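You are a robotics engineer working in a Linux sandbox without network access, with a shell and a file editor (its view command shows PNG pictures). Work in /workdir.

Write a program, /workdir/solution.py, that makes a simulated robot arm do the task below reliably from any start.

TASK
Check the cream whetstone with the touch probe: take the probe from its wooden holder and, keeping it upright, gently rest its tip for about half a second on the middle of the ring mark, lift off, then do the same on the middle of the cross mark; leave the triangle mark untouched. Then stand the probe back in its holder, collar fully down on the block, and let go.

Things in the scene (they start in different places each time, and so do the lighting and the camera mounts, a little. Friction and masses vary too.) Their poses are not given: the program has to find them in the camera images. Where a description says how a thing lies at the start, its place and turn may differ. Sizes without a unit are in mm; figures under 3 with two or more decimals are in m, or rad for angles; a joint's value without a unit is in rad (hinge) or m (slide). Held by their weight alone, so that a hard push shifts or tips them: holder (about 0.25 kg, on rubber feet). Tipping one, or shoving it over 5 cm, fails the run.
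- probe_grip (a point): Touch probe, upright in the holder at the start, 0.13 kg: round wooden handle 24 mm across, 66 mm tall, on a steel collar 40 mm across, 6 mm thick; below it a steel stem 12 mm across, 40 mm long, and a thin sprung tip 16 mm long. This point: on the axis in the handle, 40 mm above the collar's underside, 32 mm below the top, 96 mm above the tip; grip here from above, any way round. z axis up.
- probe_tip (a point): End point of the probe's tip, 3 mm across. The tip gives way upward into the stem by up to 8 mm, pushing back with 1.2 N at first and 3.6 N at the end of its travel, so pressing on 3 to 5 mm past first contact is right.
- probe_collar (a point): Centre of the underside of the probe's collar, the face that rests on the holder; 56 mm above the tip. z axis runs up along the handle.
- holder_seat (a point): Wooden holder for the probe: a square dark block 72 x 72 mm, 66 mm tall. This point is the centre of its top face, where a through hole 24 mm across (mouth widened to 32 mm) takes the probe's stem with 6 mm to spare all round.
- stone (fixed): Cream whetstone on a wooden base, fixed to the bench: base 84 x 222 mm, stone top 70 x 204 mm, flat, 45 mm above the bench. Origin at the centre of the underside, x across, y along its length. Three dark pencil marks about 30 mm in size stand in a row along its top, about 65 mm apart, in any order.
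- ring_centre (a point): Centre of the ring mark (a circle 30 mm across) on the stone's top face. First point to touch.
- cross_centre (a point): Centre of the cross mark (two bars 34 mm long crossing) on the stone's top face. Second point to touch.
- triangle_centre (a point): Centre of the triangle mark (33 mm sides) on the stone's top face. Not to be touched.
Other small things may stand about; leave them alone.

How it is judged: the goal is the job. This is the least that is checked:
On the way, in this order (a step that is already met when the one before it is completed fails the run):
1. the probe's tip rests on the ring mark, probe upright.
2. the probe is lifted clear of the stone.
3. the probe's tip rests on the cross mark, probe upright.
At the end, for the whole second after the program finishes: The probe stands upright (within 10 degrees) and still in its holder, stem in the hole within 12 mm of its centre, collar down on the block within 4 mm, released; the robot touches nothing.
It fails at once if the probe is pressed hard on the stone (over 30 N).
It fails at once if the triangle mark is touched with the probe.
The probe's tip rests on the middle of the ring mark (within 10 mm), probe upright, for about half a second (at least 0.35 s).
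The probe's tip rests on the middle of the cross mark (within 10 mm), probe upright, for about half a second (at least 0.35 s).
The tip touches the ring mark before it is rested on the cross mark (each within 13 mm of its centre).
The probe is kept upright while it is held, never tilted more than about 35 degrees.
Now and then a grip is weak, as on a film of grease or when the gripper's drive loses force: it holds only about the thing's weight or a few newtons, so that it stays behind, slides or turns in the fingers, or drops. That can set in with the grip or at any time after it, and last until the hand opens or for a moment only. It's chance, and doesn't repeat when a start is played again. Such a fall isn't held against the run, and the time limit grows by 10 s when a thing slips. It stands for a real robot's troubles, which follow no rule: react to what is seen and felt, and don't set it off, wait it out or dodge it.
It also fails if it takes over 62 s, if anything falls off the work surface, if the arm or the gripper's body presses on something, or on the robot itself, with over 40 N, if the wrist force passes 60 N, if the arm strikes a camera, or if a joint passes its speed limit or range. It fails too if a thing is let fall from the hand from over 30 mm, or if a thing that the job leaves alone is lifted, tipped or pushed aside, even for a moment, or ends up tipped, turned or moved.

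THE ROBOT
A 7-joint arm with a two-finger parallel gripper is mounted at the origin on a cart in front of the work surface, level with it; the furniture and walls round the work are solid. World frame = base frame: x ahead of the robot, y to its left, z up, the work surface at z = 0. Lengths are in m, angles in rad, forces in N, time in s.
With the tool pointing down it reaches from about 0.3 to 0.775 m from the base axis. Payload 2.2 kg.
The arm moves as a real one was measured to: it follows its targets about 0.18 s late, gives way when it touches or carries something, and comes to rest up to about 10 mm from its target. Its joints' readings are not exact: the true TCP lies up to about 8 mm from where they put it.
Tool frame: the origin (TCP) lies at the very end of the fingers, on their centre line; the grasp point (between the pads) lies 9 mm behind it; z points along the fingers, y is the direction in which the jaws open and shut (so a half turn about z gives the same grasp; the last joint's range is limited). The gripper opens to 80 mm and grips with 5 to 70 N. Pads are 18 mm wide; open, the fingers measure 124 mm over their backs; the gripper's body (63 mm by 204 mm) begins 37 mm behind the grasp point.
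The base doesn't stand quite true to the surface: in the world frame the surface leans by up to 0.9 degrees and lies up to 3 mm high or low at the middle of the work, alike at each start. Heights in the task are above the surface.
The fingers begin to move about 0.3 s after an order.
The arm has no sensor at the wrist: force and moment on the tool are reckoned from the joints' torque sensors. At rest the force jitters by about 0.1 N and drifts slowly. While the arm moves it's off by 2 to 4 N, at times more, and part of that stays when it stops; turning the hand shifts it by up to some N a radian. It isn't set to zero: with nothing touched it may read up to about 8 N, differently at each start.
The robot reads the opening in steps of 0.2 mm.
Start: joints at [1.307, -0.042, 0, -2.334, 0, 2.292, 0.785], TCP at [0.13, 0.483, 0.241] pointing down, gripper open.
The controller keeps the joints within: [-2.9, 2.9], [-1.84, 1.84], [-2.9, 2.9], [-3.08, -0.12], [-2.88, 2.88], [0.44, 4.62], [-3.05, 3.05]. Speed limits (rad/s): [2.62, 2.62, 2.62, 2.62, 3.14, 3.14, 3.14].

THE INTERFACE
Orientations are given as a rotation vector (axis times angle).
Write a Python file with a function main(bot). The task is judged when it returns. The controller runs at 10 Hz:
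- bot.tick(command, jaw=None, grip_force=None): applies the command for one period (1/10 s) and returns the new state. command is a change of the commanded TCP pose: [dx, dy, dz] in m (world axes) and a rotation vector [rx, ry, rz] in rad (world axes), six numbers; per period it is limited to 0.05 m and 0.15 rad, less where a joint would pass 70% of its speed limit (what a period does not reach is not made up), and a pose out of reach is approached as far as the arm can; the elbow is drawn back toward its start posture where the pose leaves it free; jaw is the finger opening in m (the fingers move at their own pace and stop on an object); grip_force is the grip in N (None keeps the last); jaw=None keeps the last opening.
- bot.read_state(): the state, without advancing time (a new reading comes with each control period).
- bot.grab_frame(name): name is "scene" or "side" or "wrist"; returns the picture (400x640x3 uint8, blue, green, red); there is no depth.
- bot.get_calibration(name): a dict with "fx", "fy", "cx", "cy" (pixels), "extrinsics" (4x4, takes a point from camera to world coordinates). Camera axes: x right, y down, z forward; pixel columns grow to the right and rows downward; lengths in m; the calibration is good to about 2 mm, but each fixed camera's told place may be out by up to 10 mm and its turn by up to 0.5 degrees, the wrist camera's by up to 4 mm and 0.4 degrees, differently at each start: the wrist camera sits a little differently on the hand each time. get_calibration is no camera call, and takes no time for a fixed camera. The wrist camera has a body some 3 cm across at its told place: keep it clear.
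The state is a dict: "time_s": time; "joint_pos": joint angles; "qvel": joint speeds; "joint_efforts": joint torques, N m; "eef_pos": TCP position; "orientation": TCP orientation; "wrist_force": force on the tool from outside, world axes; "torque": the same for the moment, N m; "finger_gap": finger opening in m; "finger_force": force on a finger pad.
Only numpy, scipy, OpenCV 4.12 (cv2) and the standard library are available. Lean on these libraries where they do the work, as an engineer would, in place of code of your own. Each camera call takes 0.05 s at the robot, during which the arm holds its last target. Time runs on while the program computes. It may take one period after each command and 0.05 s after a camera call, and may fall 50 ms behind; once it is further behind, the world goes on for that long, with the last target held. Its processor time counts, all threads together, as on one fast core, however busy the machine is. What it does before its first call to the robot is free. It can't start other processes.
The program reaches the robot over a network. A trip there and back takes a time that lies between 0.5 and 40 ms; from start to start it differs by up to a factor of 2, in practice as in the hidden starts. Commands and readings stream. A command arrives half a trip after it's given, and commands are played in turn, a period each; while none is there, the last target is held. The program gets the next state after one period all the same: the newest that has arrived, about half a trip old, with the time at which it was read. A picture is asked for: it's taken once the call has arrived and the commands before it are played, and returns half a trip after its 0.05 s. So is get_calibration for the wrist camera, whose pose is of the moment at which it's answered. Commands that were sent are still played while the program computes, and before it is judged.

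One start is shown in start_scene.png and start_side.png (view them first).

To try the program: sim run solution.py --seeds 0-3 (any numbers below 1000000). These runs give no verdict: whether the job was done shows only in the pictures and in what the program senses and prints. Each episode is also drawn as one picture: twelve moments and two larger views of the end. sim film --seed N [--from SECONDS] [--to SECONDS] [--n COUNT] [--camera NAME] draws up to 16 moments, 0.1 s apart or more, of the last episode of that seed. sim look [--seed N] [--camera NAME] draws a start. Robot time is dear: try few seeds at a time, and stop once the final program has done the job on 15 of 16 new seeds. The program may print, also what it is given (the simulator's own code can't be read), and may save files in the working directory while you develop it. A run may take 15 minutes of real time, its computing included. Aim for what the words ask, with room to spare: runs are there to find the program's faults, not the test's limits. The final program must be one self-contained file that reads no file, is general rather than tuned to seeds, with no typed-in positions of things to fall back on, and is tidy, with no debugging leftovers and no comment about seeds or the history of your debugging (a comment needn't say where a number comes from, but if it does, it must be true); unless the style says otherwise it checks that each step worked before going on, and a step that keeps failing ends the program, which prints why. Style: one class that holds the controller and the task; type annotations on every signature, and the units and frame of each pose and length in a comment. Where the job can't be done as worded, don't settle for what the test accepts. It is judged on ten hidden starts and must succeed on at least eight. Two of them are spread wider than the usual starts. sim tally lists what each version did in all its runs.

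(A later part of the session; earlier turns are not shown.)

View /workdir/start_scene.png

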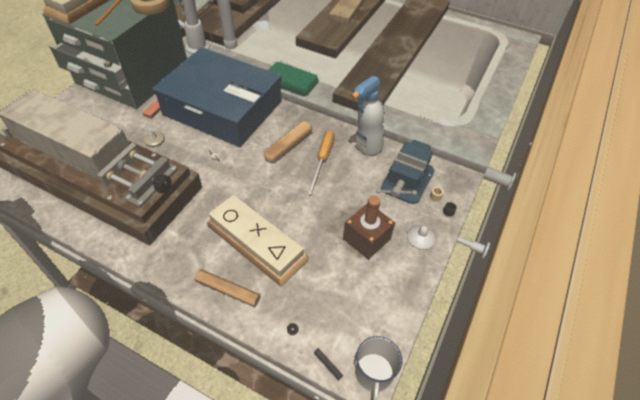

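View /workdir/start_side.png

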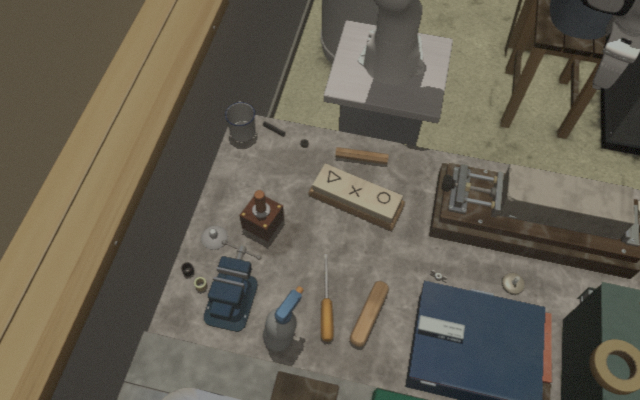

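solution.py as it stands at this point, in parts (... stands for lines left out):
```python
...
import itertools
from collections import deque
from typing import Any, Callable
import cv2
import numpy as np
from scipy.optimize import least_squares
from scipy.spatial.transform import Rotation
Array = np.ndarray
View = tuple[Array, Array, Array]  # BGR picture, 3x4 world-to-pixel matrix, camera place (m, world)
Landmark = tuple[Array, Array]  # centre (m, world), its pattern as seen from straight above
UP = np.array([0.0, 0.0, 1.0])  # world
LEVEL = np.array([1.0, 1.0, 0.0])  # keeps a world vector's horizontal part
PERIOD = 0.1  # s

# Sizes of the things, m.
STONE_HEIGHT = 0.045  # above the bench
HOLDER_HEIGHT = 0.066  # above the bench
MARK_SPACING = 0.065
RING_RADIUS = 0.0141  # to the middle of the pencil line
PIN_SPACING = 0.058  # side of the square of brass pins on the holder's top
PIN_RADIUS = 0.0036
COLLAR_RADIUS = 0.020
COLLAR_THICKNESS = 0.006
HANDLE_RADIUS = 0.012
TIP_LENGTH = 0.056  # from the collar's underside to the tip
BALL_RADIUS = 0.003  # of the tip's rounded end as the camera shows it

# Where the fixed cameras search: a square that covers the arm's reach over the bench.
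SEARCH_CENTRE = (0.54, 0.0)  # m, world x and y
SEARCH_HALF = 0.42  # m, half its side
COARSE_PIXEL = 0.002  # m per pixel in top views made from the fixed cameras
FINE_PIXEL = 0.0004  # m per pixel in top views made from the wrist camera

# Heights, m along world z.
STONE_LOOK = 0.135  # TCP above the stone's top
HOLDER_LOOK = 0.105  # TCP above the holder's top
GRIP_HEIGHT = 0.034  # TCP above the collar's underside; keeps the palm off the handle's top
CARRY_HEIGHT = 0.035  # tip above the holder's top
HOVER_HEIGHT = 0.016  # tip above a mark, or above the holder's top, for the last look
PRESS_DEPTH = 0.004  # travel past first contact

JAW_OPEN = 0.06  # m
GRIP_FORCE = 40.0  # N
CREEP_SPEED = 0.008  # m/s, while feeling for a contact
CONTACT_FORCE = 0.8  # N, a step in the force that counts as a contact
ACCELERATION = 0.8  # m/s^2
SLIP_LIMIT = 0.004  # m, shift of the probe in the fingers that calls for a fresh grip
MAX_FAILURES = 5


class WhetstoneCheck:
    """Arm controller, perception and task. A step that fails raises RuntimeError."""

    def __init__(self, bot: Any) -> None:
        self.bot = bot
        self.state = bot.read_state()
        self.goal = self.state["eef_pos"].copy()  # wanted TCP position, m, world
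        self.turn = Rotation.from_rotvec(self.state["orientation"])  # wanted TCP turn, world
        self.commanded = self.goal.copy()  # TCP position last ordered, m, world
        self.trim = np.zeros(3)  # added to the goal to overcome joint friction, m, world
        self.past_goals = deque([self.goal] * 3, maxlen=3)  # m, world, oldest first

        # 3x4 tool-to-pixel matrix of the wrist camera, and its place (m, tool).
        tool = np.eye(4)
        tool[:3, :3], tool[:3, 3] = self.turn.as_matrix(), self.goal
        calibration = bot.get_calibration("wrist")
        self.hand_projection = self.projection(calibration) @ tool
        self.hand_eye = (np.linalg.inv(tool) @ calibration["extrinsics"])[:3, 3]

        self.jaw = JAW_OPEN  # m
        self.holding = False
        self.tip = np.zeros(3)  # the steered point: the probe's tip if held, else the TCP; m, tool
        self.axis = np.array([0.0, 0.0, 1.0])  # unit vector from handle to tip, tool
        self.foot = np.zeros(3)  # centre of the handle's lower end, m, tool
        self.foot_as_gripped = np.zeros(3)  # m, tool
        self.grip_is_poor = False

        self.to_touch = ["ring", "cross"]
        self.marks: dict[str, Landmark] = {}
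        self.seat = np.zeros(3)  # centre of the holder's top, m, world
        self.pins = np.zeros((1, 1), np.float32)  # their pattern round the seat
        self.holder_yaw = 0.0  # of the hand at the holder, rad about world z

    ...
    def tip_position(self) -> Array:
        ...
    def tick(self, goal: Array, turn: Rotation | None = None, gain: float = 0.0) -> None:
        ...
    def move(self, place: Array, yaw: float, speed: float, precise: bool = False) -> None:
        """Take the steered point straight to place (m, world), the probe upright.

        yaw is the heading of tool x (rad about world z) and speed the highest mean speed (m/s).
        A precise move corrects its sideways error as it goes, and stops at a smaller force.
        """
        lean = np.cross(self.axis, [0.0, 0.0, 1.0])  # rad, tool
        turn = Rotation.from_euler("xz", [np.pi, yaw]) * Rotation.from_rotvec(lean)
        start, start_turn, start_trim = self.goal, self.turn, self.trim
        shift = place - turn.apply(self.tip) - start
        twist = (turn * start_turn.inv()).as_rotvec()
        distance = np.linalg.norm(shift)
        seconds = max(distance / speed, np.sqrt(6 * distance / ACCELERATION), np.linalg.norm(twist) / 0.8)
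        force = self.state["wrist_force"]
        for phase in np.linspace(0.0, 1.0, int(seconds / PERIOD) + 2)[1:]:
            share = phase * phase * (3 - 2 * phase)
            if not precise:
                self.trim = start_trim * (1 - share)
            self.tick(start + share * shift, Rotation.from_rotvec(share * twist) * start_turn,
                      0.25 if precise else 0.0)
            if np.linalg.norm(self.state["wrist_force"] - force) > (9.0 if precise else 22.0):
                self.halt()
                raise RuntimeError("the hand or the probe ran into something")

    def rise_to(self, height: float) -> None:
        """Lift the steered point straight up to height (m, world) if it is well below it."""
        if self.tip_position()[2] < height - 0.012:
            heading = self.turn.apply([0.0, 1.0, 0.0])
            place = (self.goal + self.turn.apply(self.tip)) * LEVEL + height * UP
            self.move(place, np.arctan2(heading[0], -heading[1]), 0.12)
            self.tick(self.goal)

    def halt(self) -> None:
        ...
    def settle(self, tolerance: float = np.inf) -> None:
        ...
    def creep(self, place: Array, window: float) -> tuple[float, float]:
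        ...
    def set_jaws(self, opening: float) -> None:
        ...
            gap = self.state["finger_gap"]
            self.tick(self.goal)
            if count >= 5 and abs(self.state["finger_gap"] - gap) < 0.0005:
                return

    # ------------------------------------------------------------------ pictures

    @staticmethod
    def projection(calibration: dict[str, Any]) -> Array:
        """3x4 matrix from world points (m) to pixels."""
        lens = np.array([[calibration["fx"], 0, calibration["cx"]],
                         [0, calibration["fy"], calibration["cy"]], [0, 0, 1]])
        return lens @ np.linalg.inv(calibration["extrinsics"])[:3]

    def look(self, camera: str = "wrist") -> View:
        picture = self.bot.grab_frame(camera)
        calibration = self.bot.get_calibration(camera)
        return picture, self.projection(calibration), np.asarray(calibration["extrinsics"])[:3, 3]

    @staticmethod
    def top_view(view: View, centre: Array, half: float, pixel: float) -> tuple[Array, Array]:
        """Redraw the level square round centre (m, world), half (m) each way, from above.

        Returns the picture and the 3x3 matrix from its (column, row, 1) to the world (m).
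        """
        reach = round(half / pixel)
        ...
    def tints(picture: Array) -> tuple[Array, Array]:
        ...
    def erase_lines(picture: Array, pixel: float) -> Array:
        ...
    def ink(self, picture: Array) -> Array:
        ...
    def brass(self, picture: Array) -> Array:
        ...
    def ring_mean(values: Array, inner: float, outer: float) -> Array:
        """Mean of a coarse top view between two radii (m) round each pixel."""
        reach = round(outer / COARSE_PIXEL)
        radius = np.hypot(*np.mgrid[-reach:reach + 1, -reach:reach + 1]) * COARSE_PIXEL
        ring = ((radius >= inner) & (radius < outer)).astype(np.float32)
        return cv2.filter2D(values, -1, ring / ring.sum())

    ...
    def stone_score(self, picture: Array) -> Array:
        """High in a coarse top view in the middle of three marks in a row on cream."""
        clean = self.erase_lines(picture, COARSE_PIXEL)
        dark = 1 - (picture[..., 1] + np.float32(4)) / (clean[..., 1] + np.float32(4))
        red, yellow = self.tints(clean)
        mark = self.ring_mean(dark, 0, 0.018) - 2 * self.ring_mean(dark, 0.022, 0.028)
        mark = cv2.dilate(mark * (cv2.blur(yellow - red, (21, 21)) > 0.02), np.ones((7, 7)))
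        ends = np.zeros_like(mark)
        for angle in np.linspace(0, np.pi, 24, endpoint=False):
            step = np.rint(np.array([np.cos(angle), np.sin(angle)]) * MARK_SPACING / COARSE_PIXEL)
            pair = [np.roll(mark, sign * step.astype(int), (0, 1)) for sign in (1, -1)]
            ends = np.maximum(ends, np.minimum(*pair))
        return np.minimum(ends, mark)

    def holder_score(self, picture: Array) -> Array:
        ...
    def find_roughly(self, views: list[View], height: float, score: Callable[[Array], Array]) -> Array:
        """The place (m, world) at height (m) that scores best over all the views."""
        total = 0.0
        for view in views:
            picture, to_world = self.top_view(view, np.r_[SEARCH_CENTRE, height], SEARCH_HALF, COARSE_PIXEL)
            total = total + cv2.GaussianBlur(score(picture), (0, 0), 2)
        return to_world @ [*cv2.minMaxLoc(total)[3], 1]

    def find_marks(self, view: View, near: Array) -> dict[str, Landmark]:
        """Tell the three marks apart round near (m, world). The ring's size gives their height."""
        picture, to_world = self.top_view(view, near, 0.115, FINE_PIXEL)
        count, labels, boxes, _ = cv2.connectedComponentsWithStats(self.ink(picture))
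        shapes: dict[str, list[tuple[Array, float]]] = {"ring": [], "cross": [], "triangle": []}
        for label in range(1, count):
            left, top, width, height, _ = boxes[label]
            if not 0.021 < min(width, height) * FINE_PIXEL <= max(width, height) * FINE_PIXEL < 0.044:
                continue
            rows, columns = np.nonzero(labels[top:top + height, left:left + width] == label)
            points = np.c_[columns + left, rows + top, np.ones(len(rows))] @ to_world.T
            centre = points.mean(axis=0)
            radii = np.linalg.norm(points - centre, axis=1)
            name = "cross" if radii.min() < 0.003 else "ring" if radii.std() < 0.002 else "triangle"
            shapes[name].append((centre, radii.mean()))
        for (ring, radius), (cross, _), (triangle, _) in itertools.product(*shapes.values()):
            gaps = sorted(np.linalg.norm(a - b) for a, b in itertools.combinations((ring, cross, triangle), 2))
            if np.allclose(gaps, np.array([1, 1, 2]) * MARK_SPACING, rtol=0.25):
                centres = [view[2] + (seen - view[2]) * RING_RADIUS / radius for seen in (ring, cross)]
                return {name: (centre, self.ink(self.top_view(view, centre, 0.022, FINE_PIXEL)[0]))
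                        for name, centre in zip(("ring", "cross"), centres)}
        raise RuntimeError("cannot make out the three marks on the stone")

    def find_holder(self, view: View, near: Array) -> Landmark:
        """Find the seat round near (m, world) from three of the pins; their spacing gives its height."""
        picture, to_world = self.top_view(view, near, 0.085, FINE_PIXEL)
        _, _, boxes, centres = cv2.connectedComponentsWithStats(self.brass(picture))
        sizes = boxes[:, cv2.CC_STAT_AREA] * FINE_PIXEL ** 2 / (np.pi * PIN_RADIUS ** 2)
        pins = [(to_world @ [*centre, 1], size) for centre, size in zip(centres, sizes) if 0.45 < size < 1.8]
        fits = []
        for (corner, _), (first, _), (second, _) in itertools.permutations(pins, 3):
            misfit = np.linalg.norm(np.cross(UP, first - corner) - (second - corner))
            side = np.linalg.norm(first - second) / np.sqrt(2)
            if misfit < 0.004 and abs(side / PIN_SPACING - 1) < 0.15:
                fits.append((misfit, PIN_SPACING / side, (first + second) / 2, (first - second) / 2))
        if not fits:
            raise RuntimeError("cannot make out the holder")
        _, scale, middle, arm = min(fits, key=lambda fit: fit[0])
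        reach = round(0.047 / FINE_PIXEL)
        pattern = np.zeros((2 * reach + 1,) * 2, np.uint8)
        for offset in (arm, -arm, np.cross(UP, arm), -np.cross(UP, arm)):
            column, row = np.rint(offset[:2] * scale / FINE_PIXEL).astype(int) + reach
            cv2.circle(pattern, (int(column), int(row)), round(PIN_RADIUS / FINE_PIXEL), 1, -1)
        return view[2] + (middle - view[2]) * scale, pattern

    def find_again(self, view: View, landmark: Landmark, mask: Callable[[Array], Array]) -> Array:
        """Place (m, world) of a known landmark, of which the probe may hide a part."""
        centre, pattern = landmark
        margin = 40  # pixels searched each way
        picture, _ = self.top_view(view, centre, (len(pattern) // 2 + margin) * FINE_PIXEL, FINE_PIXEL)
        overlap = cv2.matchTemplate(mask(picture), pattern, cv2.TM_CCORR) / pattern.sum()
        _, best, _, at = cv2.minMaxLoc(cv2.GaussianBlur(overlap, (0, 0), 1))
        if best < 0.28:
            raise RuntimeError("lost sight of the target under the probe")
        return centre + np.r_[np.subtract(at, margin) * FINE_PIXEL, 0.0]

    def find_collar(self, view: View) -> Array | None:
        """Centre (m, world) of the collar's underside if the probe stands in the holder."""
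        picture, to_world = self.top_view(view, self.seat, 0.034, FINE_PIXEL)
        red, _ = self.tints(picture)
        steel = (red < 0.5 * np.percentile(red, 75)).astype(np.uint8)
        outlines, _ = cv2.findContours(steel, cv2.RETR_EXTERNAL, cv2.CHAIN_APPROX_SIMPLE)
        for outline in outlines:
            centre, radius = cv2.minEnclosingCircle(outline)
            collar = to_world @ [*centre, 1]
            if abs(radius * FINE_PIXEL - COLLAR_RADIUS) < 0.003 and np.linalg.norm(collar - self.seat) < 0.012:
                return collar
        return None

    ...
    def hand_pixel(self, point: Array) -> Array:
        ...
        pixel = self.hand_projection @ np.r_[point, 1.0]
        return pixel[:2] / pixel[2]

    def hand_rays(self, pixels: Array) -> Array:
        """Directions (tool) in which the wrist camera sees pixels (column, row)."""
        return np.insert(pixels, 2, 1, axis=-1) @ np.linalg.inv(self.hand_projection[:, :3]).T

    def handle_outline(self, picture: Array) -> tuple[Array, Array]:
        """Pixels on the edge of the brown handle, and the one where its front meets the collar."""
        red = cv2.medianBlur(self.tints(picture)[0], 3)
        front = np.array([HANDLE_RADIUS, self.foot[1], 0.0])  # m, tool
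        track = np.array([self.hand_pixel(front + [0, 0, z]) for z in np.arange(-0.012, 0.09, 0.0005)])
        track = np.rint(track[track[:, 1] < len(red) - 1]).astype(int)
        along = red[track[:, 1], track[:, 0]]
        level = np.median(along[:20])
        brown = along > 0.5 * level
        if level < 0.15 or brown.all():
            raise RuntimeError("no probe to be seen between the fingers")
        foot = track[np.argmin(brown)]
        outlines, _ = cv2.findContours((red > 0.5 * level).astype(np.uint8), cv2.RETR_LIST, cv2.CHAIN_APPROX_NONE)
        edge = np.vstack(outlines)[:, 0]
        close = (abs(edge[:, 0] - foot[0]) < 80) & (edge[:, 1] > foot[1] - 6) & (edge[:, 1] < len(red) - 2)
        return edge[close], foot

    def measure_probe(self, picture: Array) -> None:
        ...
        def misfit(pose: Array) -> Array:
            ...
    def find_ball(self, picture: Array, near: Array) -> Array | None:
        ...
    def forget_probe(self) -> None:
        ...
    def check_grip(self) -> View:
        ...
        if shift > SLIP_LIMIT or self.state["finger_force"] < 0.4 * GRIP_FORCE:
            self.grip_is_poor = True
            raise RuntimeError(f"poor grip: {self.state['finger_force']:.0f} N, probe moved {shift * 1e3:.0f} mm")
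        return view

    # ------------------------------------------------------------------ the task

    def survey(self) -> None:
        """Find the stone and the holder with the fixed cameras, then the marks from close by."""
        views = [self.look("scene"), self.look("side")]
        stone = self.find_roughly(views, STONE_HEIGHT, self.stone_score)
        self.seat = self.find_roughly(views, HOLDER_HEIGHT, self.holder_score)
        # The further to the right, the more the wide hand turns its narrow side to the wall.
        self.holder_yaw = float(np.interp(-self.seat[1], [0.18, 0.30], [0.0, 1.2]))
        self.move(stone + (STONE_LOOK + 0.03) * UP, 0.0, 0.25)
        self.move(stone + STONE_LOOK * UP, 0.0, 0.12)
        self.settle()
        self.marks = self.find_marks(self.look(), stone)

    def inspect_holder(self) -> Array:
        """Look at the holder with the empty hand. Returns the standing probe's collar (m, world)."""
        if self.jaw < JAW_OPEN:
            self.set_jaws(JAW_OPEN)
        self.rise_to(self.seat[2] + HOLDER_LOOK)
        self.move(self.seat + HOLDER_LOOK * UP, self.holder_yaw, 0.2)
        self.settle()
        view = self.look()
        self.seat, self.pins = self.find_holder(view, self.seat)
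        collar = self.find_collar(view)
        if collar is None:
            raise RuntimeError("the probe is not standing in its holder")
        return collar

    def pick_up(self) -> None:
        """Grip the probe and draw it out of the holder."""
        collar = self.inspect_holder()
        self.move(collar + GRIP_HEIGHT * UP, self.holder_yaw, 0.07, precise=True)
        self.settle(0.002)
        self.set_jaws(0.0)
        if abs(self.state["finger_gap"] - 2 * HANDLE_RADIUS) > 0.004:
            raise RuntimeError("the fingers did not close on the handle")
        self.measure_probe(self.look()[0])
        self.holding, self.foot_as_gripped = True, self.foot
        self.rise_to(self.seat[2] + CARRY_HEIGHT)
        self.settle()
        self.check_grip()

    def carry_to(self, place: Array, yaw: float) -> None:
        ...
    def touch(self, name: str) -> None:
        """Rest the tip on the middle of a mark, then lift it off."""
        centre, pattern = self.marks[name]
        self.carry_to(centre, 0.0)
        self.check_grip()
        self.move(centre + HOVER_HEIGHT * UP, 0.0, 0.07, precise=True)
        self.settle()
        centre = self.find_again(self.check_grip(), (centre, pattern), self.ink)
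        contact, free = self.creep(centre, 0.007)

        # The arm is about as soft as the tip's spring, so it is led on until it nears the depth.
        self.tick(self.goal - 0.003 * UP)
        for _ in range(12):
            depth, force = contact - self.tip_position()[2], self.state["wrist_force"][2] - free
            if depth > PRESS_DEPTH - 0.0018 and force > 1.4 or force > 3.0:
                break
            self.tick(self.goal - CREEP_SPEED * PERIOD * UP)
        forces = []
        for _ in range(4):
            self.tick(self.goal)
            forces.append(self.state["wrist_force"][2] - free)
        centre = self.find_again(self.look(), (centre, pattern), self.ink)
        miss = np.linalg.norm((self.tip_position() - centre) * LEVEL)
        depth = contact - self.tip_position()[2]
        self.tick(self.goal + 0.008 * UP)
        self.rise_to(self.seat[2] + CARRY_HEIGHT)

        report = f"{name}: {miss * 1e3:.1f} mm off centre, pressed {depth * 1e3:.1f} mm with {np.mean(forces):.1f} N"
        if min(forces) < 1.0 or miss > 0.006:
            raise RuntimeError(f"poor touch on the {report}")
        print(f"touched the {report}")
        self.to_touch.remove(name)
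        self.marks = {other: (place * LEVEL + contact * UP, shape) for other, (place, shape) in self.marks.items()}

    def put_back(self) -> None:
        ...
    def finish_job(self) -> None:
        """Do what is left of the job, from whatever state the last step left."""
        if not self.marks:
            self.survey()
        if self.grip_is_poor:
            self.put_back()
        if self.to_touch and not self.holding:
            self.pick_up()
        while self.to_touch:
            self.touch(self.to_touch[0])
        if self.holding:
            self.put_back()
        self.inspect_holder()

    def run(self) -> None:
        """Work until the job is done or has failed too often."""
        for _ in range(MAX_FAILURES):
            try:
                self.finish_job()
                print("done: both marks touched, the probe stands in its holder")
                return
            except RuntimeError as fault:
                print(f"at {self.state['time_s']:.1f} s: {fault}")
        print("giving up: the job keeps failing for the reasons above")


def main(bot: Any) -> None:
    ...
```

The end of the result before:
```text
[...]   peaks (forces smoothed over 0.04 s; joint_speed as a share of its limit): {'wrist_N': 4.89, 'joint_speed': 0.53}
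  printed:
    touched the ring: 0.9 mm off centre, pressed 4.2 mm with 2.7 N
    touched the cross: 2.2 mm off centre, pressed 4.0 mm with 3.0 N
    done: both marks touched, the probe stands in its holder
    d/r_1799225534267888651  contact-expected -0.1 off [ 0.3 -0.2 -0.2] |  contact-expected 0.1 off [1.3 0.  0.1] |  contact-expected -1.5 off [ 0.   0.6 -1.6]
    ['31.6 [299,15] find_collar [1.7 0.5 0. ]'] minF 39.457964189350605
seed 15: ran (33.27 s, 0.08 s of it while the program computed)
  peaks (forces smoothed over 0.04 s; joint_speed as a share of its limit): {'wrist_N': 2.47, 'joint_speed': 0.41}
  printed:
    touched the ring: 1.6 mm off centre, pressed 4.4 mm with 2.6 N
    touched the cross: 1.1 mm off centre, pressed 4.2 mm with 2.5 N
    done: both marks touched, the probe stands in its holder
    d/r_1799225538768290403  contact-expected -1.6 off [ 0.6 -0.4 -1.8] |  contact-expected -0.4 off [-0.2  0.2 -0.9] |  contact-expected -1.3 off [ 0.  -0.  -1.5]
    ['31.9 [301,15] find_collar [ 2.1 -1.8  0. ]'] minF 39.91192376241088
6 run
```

```bash
cd /workdir; cat > show2.py <<'E'
import sys,pickle,cv2,numpy as np,glob
fs=sorted(glob.glob('d/r_*.pkl'))[-int(sys.argv[1]):];T=[]
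for f in fs:
    L,F,c0,N=pickle.load(open(f,'rb'))
    T.append(np.hstack([F[2][1][70:310,90:570],F[3][1][70:310,200:440],F[11][1][110:350,190:430]]))
if len(T)%2:T.append(T[0]*0)
cv2.imwrite('m.png',np.vstack([np.hstack(T[i:i+2]) for i in range(0,len(T),2)]))
E
python3 show2.py 8; grep -h -E "find_ball|measure" d/r_*.txt | awk '{print}' | grep -c None;  for f in d/r_*.txt; do grep measure $f | sed -n '1p;2p;4p;9p'; echo; done
```

View /workdir/m.png

```text
24
8.7 [82,4] measure_probe foot [-1.8 -1.8 31.4] tip [-0.4 -0.  93.4]
10.1 [95,5] measure_probe foot [-2.6 -1.9 32.7] tip [-1.2 -0.6 94.7]
12.6 [118,7] measure_probe foot [-2.7 -1.9 32.9] tip [-1.9 -0.6 94.9]
25.6 [240,14] measure_probe foot [-2.5 -1.9 32.7] tip [-1.2 -0.5 94.6]

8.4 [79,4] measure_probe foot [ 0.7 -0.1 29.5] tip [-1.4 -1.6 91.4]
10.0 [94,5] measure_probe foot [-0.  -0.2 30.9] tip [-2.6 -1.8 92.8]
12.8 [119,7] measure_probe foot [-0.4 -0.2 31.3] tip [-3.3 -1.8 93.2]
25.7 [240,14] measure_probe foot [-0.4 -0.3 31.4] tip [-3.4 -1.9 93.3]

8.4 [79,4] measure_probe foot [-3.5 -2.  30.9] tip [-2.  -0.9 92.9]
9.8 [92,5] measure_probe foot [-4.1 -2.  32.1] tip [-2.6 -1.2 94.1]
12.6 [118,7] measure_probe foot [-4.  -1.9 31.9] tip [-2.6 -1.2 93.9]
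25.1 [236,14] measure_probe foot [-4.3 -2.1 32.4] tip [-2.8 -1.4 94.4]

9.3 [87,4] measure_probe foot [-1.7 -0.5 26.6] tip [-1.6 -1.2 88.6]
10.7 [100,5] measure_probe foot [-2.4 -0.6 27.6] tip [-1.3 -1.1 89.6]
13.3 [123,7] measure_probe foot [-2.4 -0.6 27.6] tip [-1.3 -1.3 89.6]
27.1 [252,14] measure_probe foot [-2.3 -0.6 27.5] tip [-1.2 -1.2 89.5]

9.2 [87,4] measure_probe foot [-1.1  1.7 25.7] tip [-0.1  1.2 87.7]
10.7 [100,5] measure_probe foot [-1.8  1.7 26.8] tip [-0.3  1.1 88.8]
13.3 [124,7] measure_probe foot [-1.5  1.7 26.2] tip [-0.1  0.9 88.2]
26.7 [249,14] measure_probe foot [-1.8  1.7 26.8] tip [-0.4  1.1 88.8]

8.6 [81,4] measure_probe foot [-4.7  0.1 30.6] tip [-4.5 -1.3 92.5]
10.0 [94,5] measure_probe foot [-5.   0.1 31.1] tip [-3.9 -1.6 93.1]
12.6 [118,7] measure_probe foot [-5.1  0.2 31.2] tip [-4.  -1.6 93.1]
24.7 [231,14] measure_probe foot [-5.1  0.1 31.2] tip [-4.  -1.8 93.2]

8.3 [78,4] measure_probe foot [-0.9 -0.1 29.3] tip [-2.5 -2.6 91.3]
9.9 [93,5] measure_probe foot [-2.  -0.3 31.2] tip [-4.6 -2.9 93.1]
12.7 [119,7] measure_probe foot [-2.  -0.2 31. ] tip [-1.6 -2.5 93. ]
25.2 [236,14] measure_probe foot [-1.9 -0.2 31.1] tip [-4.4 -2.7 93. ]

9.3 [88,4] measure_probe foot [-0.9 -3.1 28.7] tip [-1.1 -2.  90.6]
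10.7 [101,5] measure_probe foot [-1.8 -3.2 30.3] tip [-1.3 -2.2 92.2]
13.2 [124,7] measure_probe foot [-1.7 -3.2 29.9] tip [-1.2 -2.3 91.9]
25.5 [239,14] measure_probe foot [-1.7 -3.1 30.1] tip [-1.3 -1.9 92. ]
```

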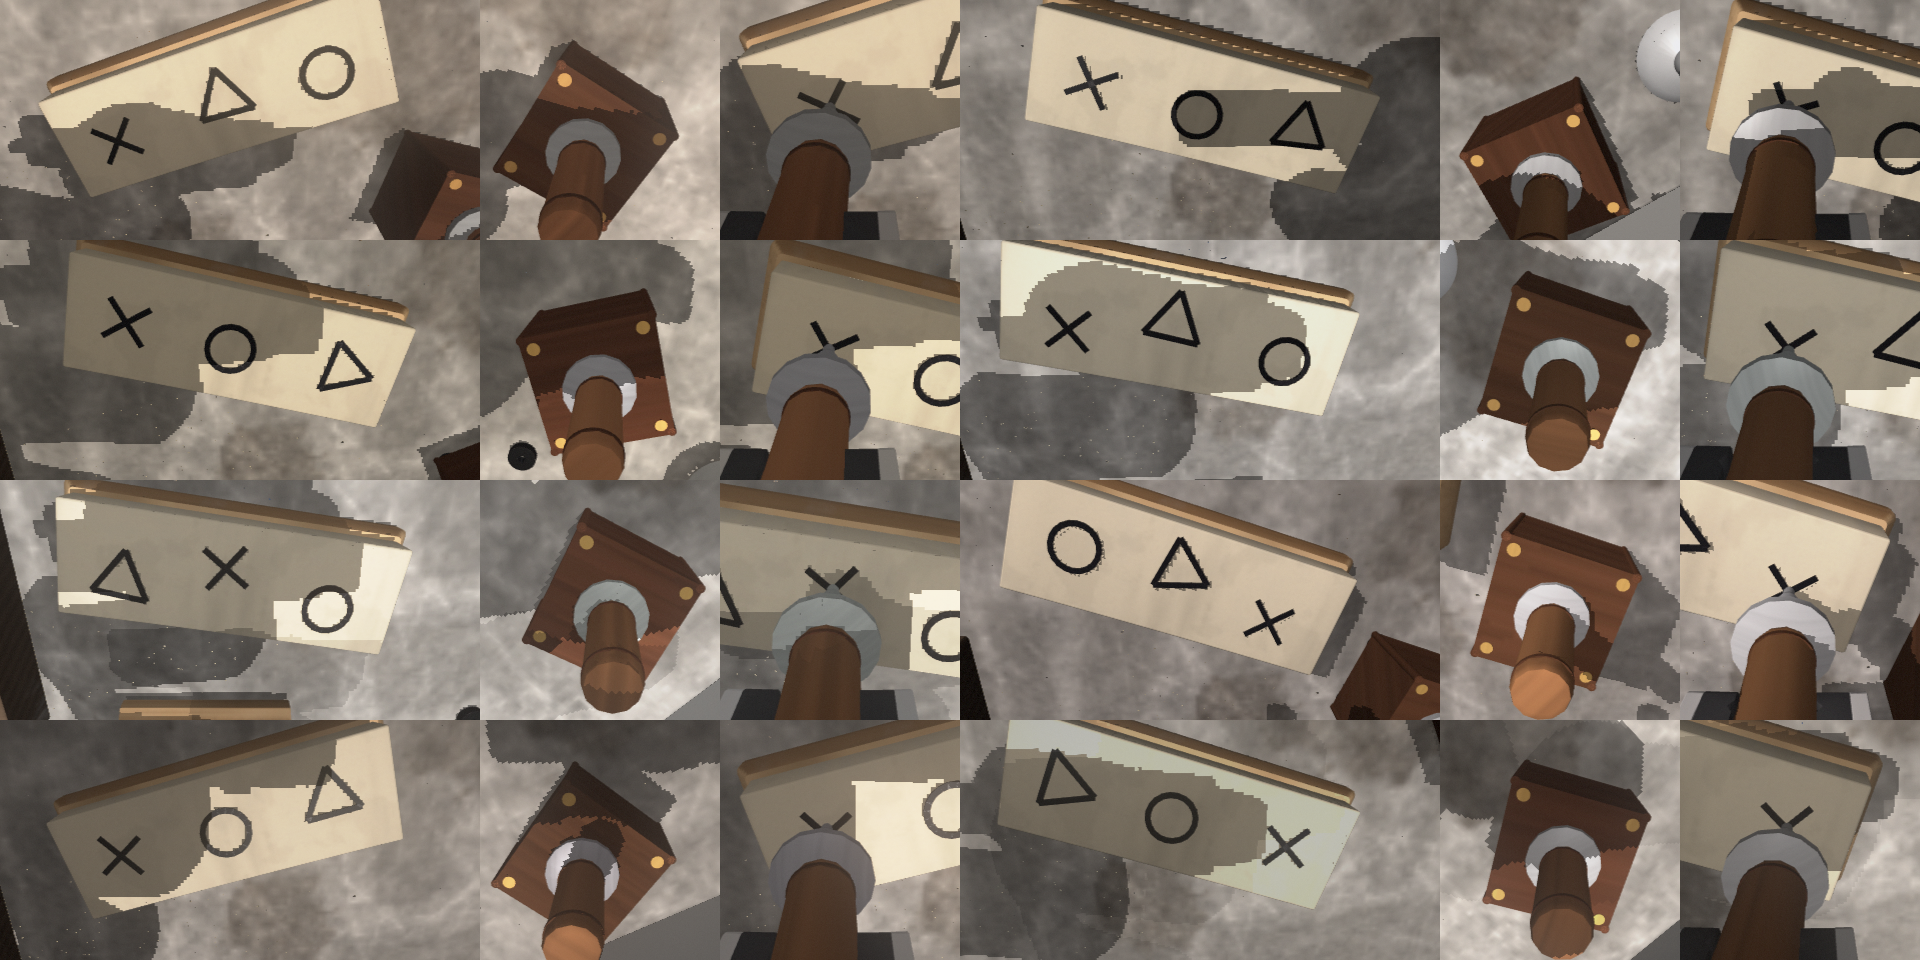

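```bash
cd /workdir; cp solution.py v1.py; python3 - <<'E'
s=open('solution.py').read()
def cut(a,b,new):
    global s
    i=s.index(a);j=s.index(b,i);s=s[:i]+new+s[j:]
def rep(a,b):
    global s
    assert a in s,a
    s=s.replace(a,b)
cut('    @staticmethod\n    def erase_lines','    @staticmethod\n    def ring_mean','''    @staticmethod
    def ink(picture: Array, pixel: float = FINE_PIXEL) -> Array:
        """Darkness, 0 to 1, of the thin dark lines in a top view (pixel in m)."""
        green = picture[..., 1] + np.float32(4)
        size = round(0.006 / pixel) + 3 | 1
        return 1 - green / cv2.morphologyEx(green, cv2.MORPH_CLOSE, np.ones((size, size), np.uint8))

    def brass(self, picture: Array) -> Array:
        """Mask of the small yellow spots, the holder's pins, in a fine top view."""
        red, yellow = self.tints(cv2.blur(picture, (3, 3)))
        size = round(3 * PIN_RADIUS / FINE_PIXEL) | 1
        spots = cv2.morphologyEx(2 * yellow - red, cv2.MORPH_TOPHAT, np.ones((size, size), np.uint8))
        return (spots > 0.28).astype(np.float32)

    @staticmethod
    def grid(half: float, pixel: float) -> Array:
        """World x and y offsets (m) of the pixels of a top view, half (m) each way."""
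        reach = round(half / pixel)
        return np.mgrid[-reach:reach + 1, -reach:reach + 1][::-1] * pixel

    @staticmethod
    def best_match(values: Array, pattern: Array) -> tuple[float, Array]:
        """Best correlation of a pattern with a top view, and the pixel (column, row) of its centre."""
        _, score, _, corner = cv2.minMaxLoc(cv2.matchTemplate(values, pattern, cv2.TM_CCOEFF_NORMED))
        return score, np.add(corner, len(pattern) // 2)

''')
cut('    @staticmethod\n    def ring_mean','        ring = ((radius','''    def ring_mean(self, values: Array, inner: float, outer: float) -> Array:
        """Mean of a coarse top view between two radii (m) round each pixel."""
        radius = np.hypot(*self.grid(outer, COARSE_PIXEL))
''')
rep("size = round(0.006 / pixel) + 3 | 1","size = 2 * round(0.003 / pixel) + 3")
cut('        clean = self.erase_lines','        mark = self.ring_mean','''        dark = self.ink(picture, COARSE_PIXEL)
        red, yellow = self.tints(picture)
''')
cut('    def find_marks','    def find_holder','''    def find_marks(self, view: View, near: Array) -> dict[str, Landmark]:
        """Find the ring and the cross round near (m, world). The ring's size gives their height."""
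        picture, to_world = self.top_view(view, near, 0.115, FINE_PIXEL)
        dark = self.ink(picture)
        x, y = self.grid(0.021, FINE_PIXEL)
        ring_pattern = np.float32(abs(np.hypot(x, y) - RING_RADIUS) < LINE_WIDTH / 2)
        ring_score, ring = self.best_match(dark, ring_pattern)
        crosses = []
        for angle in np.linspace(0, np.pi / 2, 12, endpoint=False):
            along, across = abs(x * np.cos(angle) + y * np.sin(angle)), abs(y * np.cos(angle) - x * np.sin(angle))
            pattern = np.float32((np.minimum(along, across) < LINE_WIDTH / 2)
                                 & (np.maximum(along, across) < CROSS_LENGTH / 2))
            crosses.append((*self.best_match(dark, pattern), pattern))
        cross_score, cross, cross_pattern = max(crosses, key=lambda match: match[0])
        places_apart = np.linalg.norm(ring - cross) * FINE_PIXEL / MARK_SPACING
        if min(ring_score, cross_score) < 0.55 or not 0.7 < places_apart < 2.4:
            raise RuntimeError("cannot make out the ring and the cross on the stone")

        ring, radius = self.fit_ring(dark, ring)
        ring, cross = (view[2] + (to_world @ [*at, 1] - view[2]) * RING_RADIUS / radius for at in (ring, cross))
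        return {"ring": (ring, ring_pattern), "cross": (cross, cross_pattern)}

    @staticmethod
    def fit_ring(dark: Array, near: Array) -> tuple[Array, float]:
        """Centre (column, row) and radius (m) of the ring round pixel near in a fine top view."""
        angles = np.linspace(0, 2 * np.pi, 90, endpoint=False)
        spokes = np.c_[np.cos(angles), np.sin(angles)]
        radii = np.linspace(0.7, 1.35, 60) * RING_RADIUS / FINE_PIXEL
        samples = cv2.remap(dark, np.float32(near + spokes[:, None] * radii[:, None]), None, cv2.INTER_LINEAR)
        weights = np.maximum(samples - 0.6 * samples.max(axis=1, keepdims=True), 1e-6)
        line = weights @ radii / weights.sum(axis=1)
        fit = least_squares(lambda p: spokes @ p[:2] + p[2] - line, [0, 0, np.median(line)],
                            loss="soft_l1", f_scale=0.3).x
        return near + fit[:2], fit[2] * FINE_PIXEL

''')
rep("connectedComponentsWithStats(self.brass(picture))","connectedComponentsWithStats(np.uint8(self.brass(picture)))")
rep('''        pins = [(to_world @ [*centre, 1], size) for centre, size in zip(centres, sizes) if 0.45 < size < 1.8]
        fits = []
        for (corner, _), (first, _), (second, _) in itertools''','''        pins = [to_world @ [*centre, 1] for centre, size in zip(centres, sizes) if 0.55 < size < 2.0]
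        fits = []
        for corner, first, second in itertools''')
cut('        reach = round(0.047','    def find_collar','''        offsets = np.moveaxis(self.grid(0.047, FINE_PIXEL), 0, -1)
        pattern = sum(np.linalg.norm(offsets - scale * pin[:2], axis=-1) < PIN_RADIUS
                      for pin in (arm, -arm, np.cross(UP, arm), -np.cross(UP, arm)))
        return view[2] + (middle - view[2]) * scale, np.float32(pattern)

    def find_again(self, view: View, landmark: Landmark, feature: Callable[[Array], Array]) -> Array:
        """Place (m, world) of a known landmark under the held probe, which may hide part of it."""
        centre, pattern = landmark
        half = len(pattern) // 2 * FINE_PIXEL + 0.014
        picture, to_world = self.top_view(view, centre, half, FINE_PIXEL)
        clear, _ = self.top_view((self.clear_of_probe(view[0]), view[1], view[2]), centre, half, FINE_PIXEL)
        score, at = self.best_match(feature(picture) * clear, pattern)
        if score < 0.35:
            raise RuntimeError("lost sight of the target under the probe")
        return to_world @ [*at, 1]

''')
rep('''        red, _ = self.tints(picture)
        steel = (red < 0.5 * np.percentile(red, 75)).astype(np.uint8)
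''','''        red = cv2.medianBlur(self.tints(picture)[0], 3)
        grey, brown = np.percentile(red, [4, 60])
        if brown - grey < 0.1:
            return None
        steel = np.uint8(red < 0.6 * grey + 0.4 * brown)
        steel = cv2.morphologyEx(steel, cv2.MORPH_OPEN, np.ones((3, 3), np.uint8))
''')
rep('''        level = np.median(along[:20])
        brown = along > 0.5 * level
        if level < 0.15 or brown.all():
            raise RuntimeError("no probe to be seen between the fingers")
        foot = track[np.argmin(brown)]
        outlines, _ = cv2.findContours((red > 0.5 * level).astype(np.uint8), cv2.RETR_LIST, cv2.CHAIN_APPROX_NONE)
''','''        brown, grey = np.median(along[:20]), np.percentile(along, 10)
        if brown - grey < 0.12:
            raise RuntimeError("no probe to be seen between the fingers")
        foot = track[np.argmax(along < (brown + grey) / 2)]
        outlines, _ = cv2.findContours(np.uint8(red > (brown + grey) / 2), cv2.RETR_LIST, cv2.CHAIN_APPROX_NONE)
''')
rep('''    def handle_outline(''','''    def clear_of_probe(self, picture: Array) -> Array:
        """Mask of the wrist picture: 0 on and just round the probe's collar and tip, else 1."""
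        clear = np.ones(picture.shape[:2], np.float32)
        for centre, radius in ((self.foot + 0.5 * COLLAR_THICKNESS * self.axis, COLLAR_RADIUS),
                               (self.tip - 0.02 * self.axis, 2 * BALL_RADIUS),
                               (self.tip - BALL_RADIUS * self.axis, BALL_RADIUS)):
            pixel = self.hand_pixel(centre)
            size = np.linalg.norm(self.hand_pixel(centre + [0, radius + 0.001, 0]) - pixel)
            cv2.circle(clear, tuple(np.rint(pixel).astype(int).tolist()), round(size), 0, -1)
        return clear

    def handle_outline(''')
rep("FINE_PIXEL = 0.0004","FINE_PIXEL = 0.0005")
rep("PIN_SPACING = 0.058","CROSS_LENGTH = 0.034\nLINE_WIDTH = 0.0034\nPIN_SPACING = 0.058")
rep("GRIP_HEIGHT = 0.034","GRIP_HEIGHT = 0.032")
rep("SLIP_LIMIT = 0.004","SLIP_LIMIT = 0.005")
# yaw memory
rep('''            heading = self.turn.apply([0.0, 1.0, 0.0])
            place = (self.goal + self.turn.apply(self.tip)) * LEVEL + height * UP
            self.move(place, np.arctan2(heading[0], -heading[1]), 0.12)
''','''            self.move((self.goal + self.turn.apply(self.tip)) * LEVEL + height * UP, self.yaw, 0.12)
''')
rep('''        lean = np.cross(self.axis''','''        self.yaw = yaw
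        lean = np.cross(self.axis''')
rep('''        self.commanded = self.goal.copy()''','''        self.yaw = 0.0  # heading of tool x in the last move, rad about world z
        self.commanded = self.goal.copy()''')
rep('''        self.to_touch = [''','''        self.failures = 0
        self.stone = np.zeros(3)  # rough centre of the stone's top, m, world
        self.to_touch = [''')
cut('    def survey','    def inspect_holder','''    def survey(self) -> None:
        """Find the stone and the holder with the fixed cameras, and go over the stone."""
        views = [self.look("scene"), self.look("side")]
        self.stone = self.find_roughly(views, STONE_HEIGHT, self.stone_score)
        self.seat = self.find_roughly(views, HOLDER_HEIGHT, self.holder_score)
        # The further to the right, the more the wide hand turns its narrow side to the wall.
        self.holder_yaw = float(np.interp(-self.seat[1], [0.18, 0.30], [0.0, 1.2]))

    def inspect_stone(self) -> None:
        """Find the marks from close by; after a failure from higher up, for other shadows and glare."""
        place = self.stone + (STONE_LOOK + 0.02 * self.failures) * UP
        self.move(place + 0.03 * UP, 0.0, 0.25)
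        self.move(place, 0.0, 0.12)
        self.settle()
        self.marks = self.find_marks(self.look(), self.stone)

''')
rep("fixed cameras, and go over the stone.","fixed cameras.")
rep('''        self.rise_to(self.seat[2] + HOLDER_LOOK)
        self.move(self.seat + HOLDER_LOOK * UP, self.holder_yaw, 0.2)
''','''        place = self.seat + (HOLDER_LOOK + 0.01 * self.failures) * UP
        self.rise_to(place[2])
        self.move(place, self.holder_yaw, 0.2)
''')
rep('''        self.settle()
        self.check_grip()

''','''        self.settle()
        self.check_grip()

''')
rep('''        for _ in range(4):
            self.tick(self.goal)
            forces.append(self.state["wrist_force"][2] - free)
        centre = self.find_again(self.look(), (centre, pattern), self.ink)
''','''        for _ in range(round(REST_TIME / PERIOD)):
            self.tick(self.goal)
            forces.append(self.state["wrist_force"][2] - free)
''')
rep('''        self.rise_to(self.seat[2] + CARRY_HEIGHT)

        report''','''        self.rise_to(self.seat[2] + CARRY_HEIGHT)
        self.check_grip()

        report''')
rep("MAX_FAILURES = 5","REST_TIME = 0.5  # s\nMAX_FAILURES = 5")
rep('''        if not self.marks:
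            self.survey()
''','''        if not self.marks:
            self.inspect_stone()
''')
cut('        for _ in range(MAX_FAILURES)','\n\ndef main','''        self.survey()
        while self.failures < MAX_FAILURES:
            try:
                self.finish_job()
                print("done: both marks touched, the probe stands in its holder")
                return
            except RuntimeError as fault:
                self.failures += 1
                print(f"at {self.state['time_s']:.1f} s: {fault}")
        print("giving up: the job keeps failing for the reasons above")
        if self.holding:
            try:
                self.put_back()
            except RuntimeError as fault:
                print(f"could not put the probe back: {fault}")
''')
open('solution.py','w').write(s)
E
cat > replay.py <<'E'
import cv2,numpy as np,pickle,time,glob,sys,re
import solution as S
np.set_printoptions(precision=1,suppress=True,linewidth=200)
for f in sorted(glob.glob('d/r_*.pkl'))[int(sys.argv[1]):]:
    L,F,c0,N=pickle.load(open(f,'rb'))
    class B:
        def read_state(s): return c0[1]
        def get_calibration(s,n): return c0[0]
    w=S.WhetstoneCheck(B());sc=[]
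    bm=w.best_match
    def bm2(a,b):
        r=bm(a,b);sc.append(round(r[0],2));return r
    w.best_match=bm2
    V=lambda i:(F[i][1],w.projection(F[i][2]),F[i][2]['extrinsics'][:3,3])
    out=[];P=[]
    for h,fn in((.045,w.stone_score),(.066,w.holder_score)):
        t=sum(cv2.GaussianBlur(fn(w.top_view(V(i),np.r_[S.SEARCH_CENTRE,h],S.SEARCH_HALF,S.COARSE_PIXEL)[0]),(0,0),2) for i in(0,1))
        _,v,_,p=cv2.minMaxLoc(t);cv2.circle(t,p,35,0,-1);out.append(f'{v:.2f}/{t.max():.2f}');P.append(w.find_roughly([V(0),V(1)],h,fn))
    t=time.process_time();M=w.find_marks(V(2),P[0]);t=time.process_time()-t
    print(f[-8:-4],out,'marks',sc[0],max(sc[1:]),M['ring'][0]*1e3,M['cross'][0]*1e3,f'{t:.2f}s','old',re.findall(r'[-\d.]+',[x for x in N if 'find_marks' in x][0].split('marks')[1]),[x.split()[4] for x in N if 'creep' in x][:1])
    H=w.find_holder(V(3),P[1]);w.seat=H[0];print('   holder',H[0]*1e3,(w.find_collar(V(3))-H[0])*1e3,'old',[x for x in N if 'find_holder' in x][0].split('holder')[1],end=' ')
    H2=w.find_holder(V(len(F)-1),H[0]);w.seat=H2[0];print('end',(H2[0]-H[0])*1e3,(w.find_collar(V(len(F)-1))-H2[0])*1e3)
    o='   '
    k=[int(re.search(r',(\d+)\]',x).group(1)) for x in N if 'find_again' in x];k=[k[0],k[2],k[4]] if len(k)==5 else k[:3]
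    for i,lm,fn in zip(k,(M['ring'],M['cross'],H),(w.ink,w.ink,w.brass)):
        w.measure_probe(F[i][1]);r=w.find_again(V(i),lm,fn);o+=f' {(r-lm[0])[:2]*1e3} {sc[-1]}'
    ft=[]
    for i in range(4,len(F)-1): w.measure_probe(F[i][1]);ft.append(w.foot*1e3)
    ft=np.array(ft);print(o,'foot',ft[1],'dev',np.linalg.norm(ft-ft[0],axis=1).max().round(1),np.linalg.norm(ft[1:]-ft[1],axis=1).max().round(1),'footpx',w.handle_outline(F[4][1])[1],w.handle_outline(F[5][1])[1])
E
python3 replay.py 0
python3 - <<'E'
import pickle,glob,numpy as np
np.set_printoptions(precision=1,suppress=True,linewidth=200)
L,F,c0,N=pickle.load(open(sorted(glob.glob('/workdir/d/r_*.pkl'))[0],'rb'))
for i in list(range(136,160))+list(range(240,296,2)):
    g,tr,tip,s=L[i];print(i,round(s['time_s'],1),g*1e3,tr*1e3,(s['eef_pos'])*1e3,s['wrist_force'])
E
```

```text
4429 ['0.25/0.04', '0.56/0.19'] marks 0.85 0.89 [ 602.  -124.4   52.8] [560.4   1.4  52.8] 0.03s old ['602.', '-124.2', '53.7', '560.7', '1.1', '53.7'] ['-2.8']
   holder [ 501.4 -220.    72.6] [-0.9 -0.3  0. ] old  [ 501.4 -220.    72.5] end [-0.8 -1.5 -0.1] [ 4.4 -2.6  0. ]
    [-1.5 -1.5] 0.8 [1.  0.5] 0.89 [-0.5 -2. ] 0.79 foot [-2.7 -2.  32.9] dev 1.6 0.5 footpx [284 248] [284 248]
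0954 ['0.21/0.06', '0.29/0.14'] marks 0.92 0.9 [516.3 -21.9  49.4] [537.6  40.3  49.4] 0.03s old ['516.7', '-22.2', '50.8', '537.8', '39.9', '50.8'] ['-0.2']
   holder [ 549.6 -303.2   73.5] [-0.3 -0.5  0. ] old  [ 549.6 -303.2   73.3] end [-1.3 -0.4 -1.1] [ 2.4 -0.4  0. ]
    [0. 1.] 0.78 [0.5 1. ] 0.75 [-1.  -0.5] 0.71 foot [-0.3 -0.3 31.3] dev 2.3 0.6 footpx [290 243] [290 243]
3651 ['0.20/0.07', '0.35/0.11'] marks 0.92 0.85 [551.4  -7.7  48.6] [568.9  53.5  48.6] 0.03s old ['551.4', '-7.8', '49.7', '569.4', '53.4', '49.7'] ['-0.4']
   holder [ 417.7 -217.5   70.1] [-0.8 -0.3  0. ] old  [ 417.6 -217.3   69.5] end [-0.8 -1.1 -0.2] [ 2.3 -1.5  0. ]
    [-0.5 -0.5] 0.86 [ 0.5 -0.5] 0.86 [-1. -2.] 0.74 foot [-4.1 -2.  32. ] dev 1.7 0.5 footpx [283 253] [283 253]
3444 ['0.17/0.05', '0.41/0.12'] marks 0.86 0.85 [477.6 -65.8  53.1] [501.2  62.8  53.1] 0.03s old ['477.8', '-65.8', '54.', '501.3', '62.6', '54.'] ['-2.0']
   holder [ 586.  -240.8   75.3] [-0.7 -0.5  0. ] old  [ 586.1 -240.8   75.2] end [-0.1 -0.7  0.9] [ 2.6 -1.1  0. ]
    [-1.  0.] 0.89 [1.  0.5] 0.69 [ 0.5 -1. ] 0.75 foot [-2.3 -0.6 27.5] dev 1.4 0.6 footpx [287 254] [287 254]
6175 ['0.10/0.05', '0.49/0.17'] marks 0.85 0.89 [443.8 -40.8  51.9] [470.9  21.4  51.9] 0.03s old ['444.', '-40.7', '53.1', '471.1', '21.5', '53.1'] ['-1.3']
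   holder [ 491.2 -271.8   73.5] [-0.4 -0.6  0. ] old  [ 491.3 -271.8   73.5] end [-0.3 -1.2 -0.3] [ 2.3 -0.2  0. ]
    [-1.   0.5] 0.89 [-0.5  0.5] 0.82 [ 0.5 -1.5] 0.79 foot [-1.8  1.7 26.8] dev 1.4 1.0 footpx [293 254] [293 254]
7556 ['0.18/0.04', '0.29/0.15'] marks 0.91 0.87 [586.2  67.2  48.9] [536.2 -49.2  48.9] 0.03s old ['586.3', '66.7', '50.3', '536.9', '-48.7', '50.3'] ['0.8']
   holder [ 461.  -156.2   71.3] [-0.8  0.1  0. ] old  [ 460.9 -156.2   71.1] end [-0.3 -0.2 -0.4] [ 2.2 -2.8  0. ]
    [ 1.  -0.5] 0.79 [-0.5  1. ] 0.85 [ 0. -1.] 0.82 foot [-5.2  0.1 31.4] dev 1.0 0.4 footpx [288 256] [288 256]
8651 ['0.17/0.05', '0.28/0.08'] marks 0.86 0.93 [526.3  -1.2  50.7] [512.3  64.2  50.7] 0.03s old ['526.6', '-2.1', '51.', '512.8', '64.', '51.'] ['-0.1']
   holder [ 524.4 -300.2   73.2] [-0.3 -0.7  0. ] old  [ 524.4 -300.3   73.2] end [ 0.9 -1.2  0. ] [1.9 0.5 0. ]
    [0.  0.5] 0.82 [1.5 0.5] 0.91 [ 1.5 -1. ] 0.79 foot [-2.3 -0.3 31.8] dev 2.5 0.8 footpx [289 247] [289 247]
0403 ['0.23/0.07', '0.45/0.17'] marks 0.86 0.88 [518.6 -60.1  52.8] [ 498.6 -129.5   52.8] 0.03s old ['518.8', '-60.1', '53.9', '499.2', '-129.', '53.9'] ['-1.6']
   holder [ 569.1 -267.2   75.3] [-0.5 -0.5  0. ] old  [ 569.1 -267.2   75.3] end [-0.6 -1.  -0.2] [ 2.2 -1.7  0. ]
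    [ 0.  -0.5] 0.88 [-1.  0.] 0.92 [-0. -2.] 0.78 foot [-2.  -3.2 30.6] dev 1.6 0.6 footpx [280 249] [280 249]
136 14.6 [ 603.2 -129.5  146.7] [ 1.2 -3.3  0. ] [ 606.6 -130.8  149.2] [-4.  -2.4 -1.2]
137 14.7 [ 603.2 -129.5  145.9] [ 0.8 -3.2  0. ] [ 606.2 -130.8  148.3] [-3.9 -2.6 -1.2]
138 14.8 [ 603.2 -129.5  145.1] [ 0.4 -3.   0. ] [ 605.7 -130.7  147.5] [-3.7 -2.4 -1.3]
139 14.9 [ 603.2 -129.5  144.3] [ 0.2 -2.9  0. ] [ 605.3 -130.6  146.7] [-4.1 -2.2 -1.4]
140 15.0 [ 603.2 -129.5  143.5] [-0.  -2.8  0. ] [ 604.9 -130.5  145.9] [-3.9 -2.6 -1.5]
141 15.1 [ 603.2 -129.5  142.7] [-0.1 -2.8  0. ] [ 604.8 -130.5  145.5] [-4.1 -2.8 -0. ]
142 15.2 [ 603.2 -129.5  141.9] [-0.2 -2.7  0. ] [ 604.9 -130.5  145.5] [-4.1 -2.4 -0.1]
143 15.3 [ 603.2 -129.5  141.1] [-0.2 -2.7  0. ] [ 604.9 -130.5  145.3] [-4.  -2.6 -0.2]
144 15.4 [ 603.2 -129.5  138.1] [-0.2 -2.7  0. ] [ 604.7 -130.5  144.7] [-3.8 -2.5  0.5]
145 15.5 [ 603.2 -129.5  137.3] [-0.2 -2.7  0. ] [ 604.6 -130.5  143.6] [-3.9 -2.6  0.1]
146 15.6 [ 603.2 -129.5  136.5] [-0.2 -2.7  0. ] [ 604.6 -130.5  142.6] [-4.4 -2.7  0.3]
147 15.7 [ 603.2 -129.5  135.7] [-0.2 -2.7  0. ] [ 604.7 -130.6  142. ] [-4.6 -2.4  0.6]
148 15.8 [ 603.2 -129.5  135.7] [-0.2 -2.7  0. ] [ 604.7 -130.6  141.7] [-4.7 -2.6  0.5]
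149 15.9 [ 603.2 -129.5  135.7] [-0.2 -2.7  0. ] [ 604.7 -130.6  141.7] [-4.7 -2.5  0.6]
150 16.0 [ 603.2 -129.5  135.7] [-0.2 -2.7  0. ] [ 604.7 -130.6  141.7] [-4.9 -2.4  0.4]
151 16.2 [ 603.2 -129.5  135.7] [-0.2 -2.7  0. ] [ 604.7 -130.6  141.7] [-4.9 -2.5  0.5]
152 16.4 [ 603.2 -129.5  143.7] [-0.2 -2.5  0. ] [ 604.7 -130.6  141.7] [-4.9 -2.5  0.3]
153 16.4 [ 603.3 -129.4  146.9] [-0.2 -2.2  0. ] [ 604.9 -130.6  142.4] [-4.9 -2.7 -0.3]
154 16.6 [ 603.4 -129.3  155.3] [-0.1 -1.6  0. ] [ 605.7 -130.8  145. ] [-5.4 -2.7 -1.6]
155 16.6 [ 603.5 -129.2  166.8] [-0.1 -1.1  0. ] [ 606.1 -130.8  150. ] [-4.9 -2.5 -3.4]
156 16.8 [ 603.7 -129.1  179.2] [-0.  -0.5  0. ] [ 605.4 -130.6  158.1] [-5.3 -2.8 -3.1]
157 16.9 [ 603.8 -128.9  190.7] [-0.  -0.1  0. ] [ 604.7 -130.3  169.5] [-4.9 -2.4 -3.2]
158 16.9 [ 603.9 -128.8  199.1] [-0.  0.  0.] [ 604.3 -130.   181.9] [-5.1 -3.  -3.1]
159 17.1 [ 604.  -128.8  202.3] [-0.  0.  0.] [ 603.8 -129.8  192.1] [-4.5 -3.2 -1.8]
240 25.8 [ 505.3 -221.3  183. ] [-2.9 -1.2  0. ] [ 503.3 -219.8  183.8] [-2.4 -2.8 -1.6]
242 26.0 [ 504.9 -222.9  179.1] [-1.3 -2.4  0. ] [ 503.4 -220.7  183.2] [-2.1 -2.8 -1.7]
244 26.2 [ 504.9 -222.9  179.1] [ 0.3 -3.7  0. ] [ 503.1 -222.3  180.8] [-2.3 -2.7 -2.3]
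246 26.4 [ 504.9 -222.9  179.1] [ 1.9 -4.4  0. ] [ 503.1 -222.7  179.9] [-2.3 -3.  -2.4]
248 26.6 [ 504.9 -222.9  179.1] [ 3.5 -5.   0. ] [ 503.3 -222.5  179.8] [-2.5 -3.1 -2.5]
250 26.8 [ 504.9 -222.9  179.1] [ 4.8 -5.7  0. ] [ 503.5 -222.4  179.6] [-2.3 -3.4 -2.2]
252 27.0 [ 504.9 -222.9  179.1] [ 5.3 -6.1  0. ] [ 503.6 -222.4  179.2] [-2.6 -3.2 -2.4]
254 27.2 [ 504.9 -222.9  174.8] [ 6.3 -6.8  0. ] [ 503.9 -222.7  178. ] [-2.5 -3.8 -2.5]
256 27.4 [ 504.9 -222.9  164. ] [ 6.9 -7.3  0. ] [ 504.8 -223.3  171.4] [-2.9 -2.9 -2.5]
258 27.6 [ 504.9 -222.9  150.1] [ 7.1 -7.4  0. ] [ 505.8 -224.2  158.7] [-2.9 -3.5 -2.1]
260 27.8 [ 504.9 -222.9  136.1] [ 6.9 -7.2  0. ] [ 506.6 -224.8  143.8] [-2.8 -2.8 -1.3]
262 28.0 [ 504.9 -222.9  125.4] [ 6.4 -6.6  0. ] [ 507.2 -224.9  130.8] [-2.5 -3.  -1.8]
264 28.2 [ 504.9 -222.9  121.1] [ 5.7 -6.1  0. ] [ 507.4 -224.7  122.7] [-1.7 -3.  -2.7]
266 28.4 [ 504.9 -222.9  118.7] [ 5.1 -5.7  0. ] [ 507.6 -224.5  120.1] [-1.5 -3.6 -2.4]
268 28.6 [ 504.9 -222.9  117.1] [ 4.3 -5.3  0. ] [ 507.8 -224.5  119.3] [-1.6 -3.8 -2.2]
270 28.8 [ 504.9 -222.9  115.5] [ 3.5 -5.   0. ] [ 507.8 -224.6  118. ] [-1.6 -4.  -2.5]
272 29.0 [ 504.9 -222.9  113.9] [ 2.7 -4.7  0. ] [ 507.7 -224.7  116.4] [-1.5 -3.2 -2.6]
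274 29.2 [ 504.9 -222.9  112.3] [ 1.9 -4.3  0. ] [ 507.7 -224.7  114.8] [-1.2 -3.  -2.9]
276 29.4 [ 504.9 -222.9  110.7] [ 1.2 -3.9  0. ] [ 507.7 -224.7  113.3] [-1.8 -3.  -2.8]
278 29.6 [ 504.9 -222.9  109.1] [ 0.4 -3.5  0. ] [ 507.7 -224.7  111.8] [-1.5 -3.  -2.4]
280 29.8 [ 504.9 -222.9  107.5] [-0.3 -3.2  0. ] [ 507.4 -224.6  110.2] [-2.4 -3.3 -0.5]
282 30.0 [ 504.9 -222.9  105.9] [-0.7 -3.   0. ] [ 507.5 -224.6  110.2] [-2.7 -2.8  0.6]
284 30.2 [ 504.9 -222.9  103.9] [-0.7 -3.   0. ] [ 507.7 -224.7  110.1] [-2.9 -2.7  1.2]
286 30.4 [ 504.9 -222.9  103.9] [-0.7 -3.   0. ] [ 507.6 -224.6  109.8] [-2.  -2.7 -1.4]
288 30.6 [ 504.9 -222.9  103.9] [-0.7 -3.   0. ] [ 507.1 -224.4  108.4] [-1.5 -2.5 -1.3]
290 30.8 [ 504.9 -222.9  103.9] [-0.7 -3.   0. ] [ 507.1 -224.5  108.1] [-1.5 -2.5 -1.3]
292 31.0 [ 504.9 -222.9  103.9] [-0.6 -2.9  0. ] [ 507.1 -224.5  108.1] [-1.5 -2.6 -1.4]
294 31.2 [ 504.9 -222.9  115.4] [-0.5 -2.   0. ] [ 507.3 -224.4  108.5] [-1.7 -2.4 -2.1]
```

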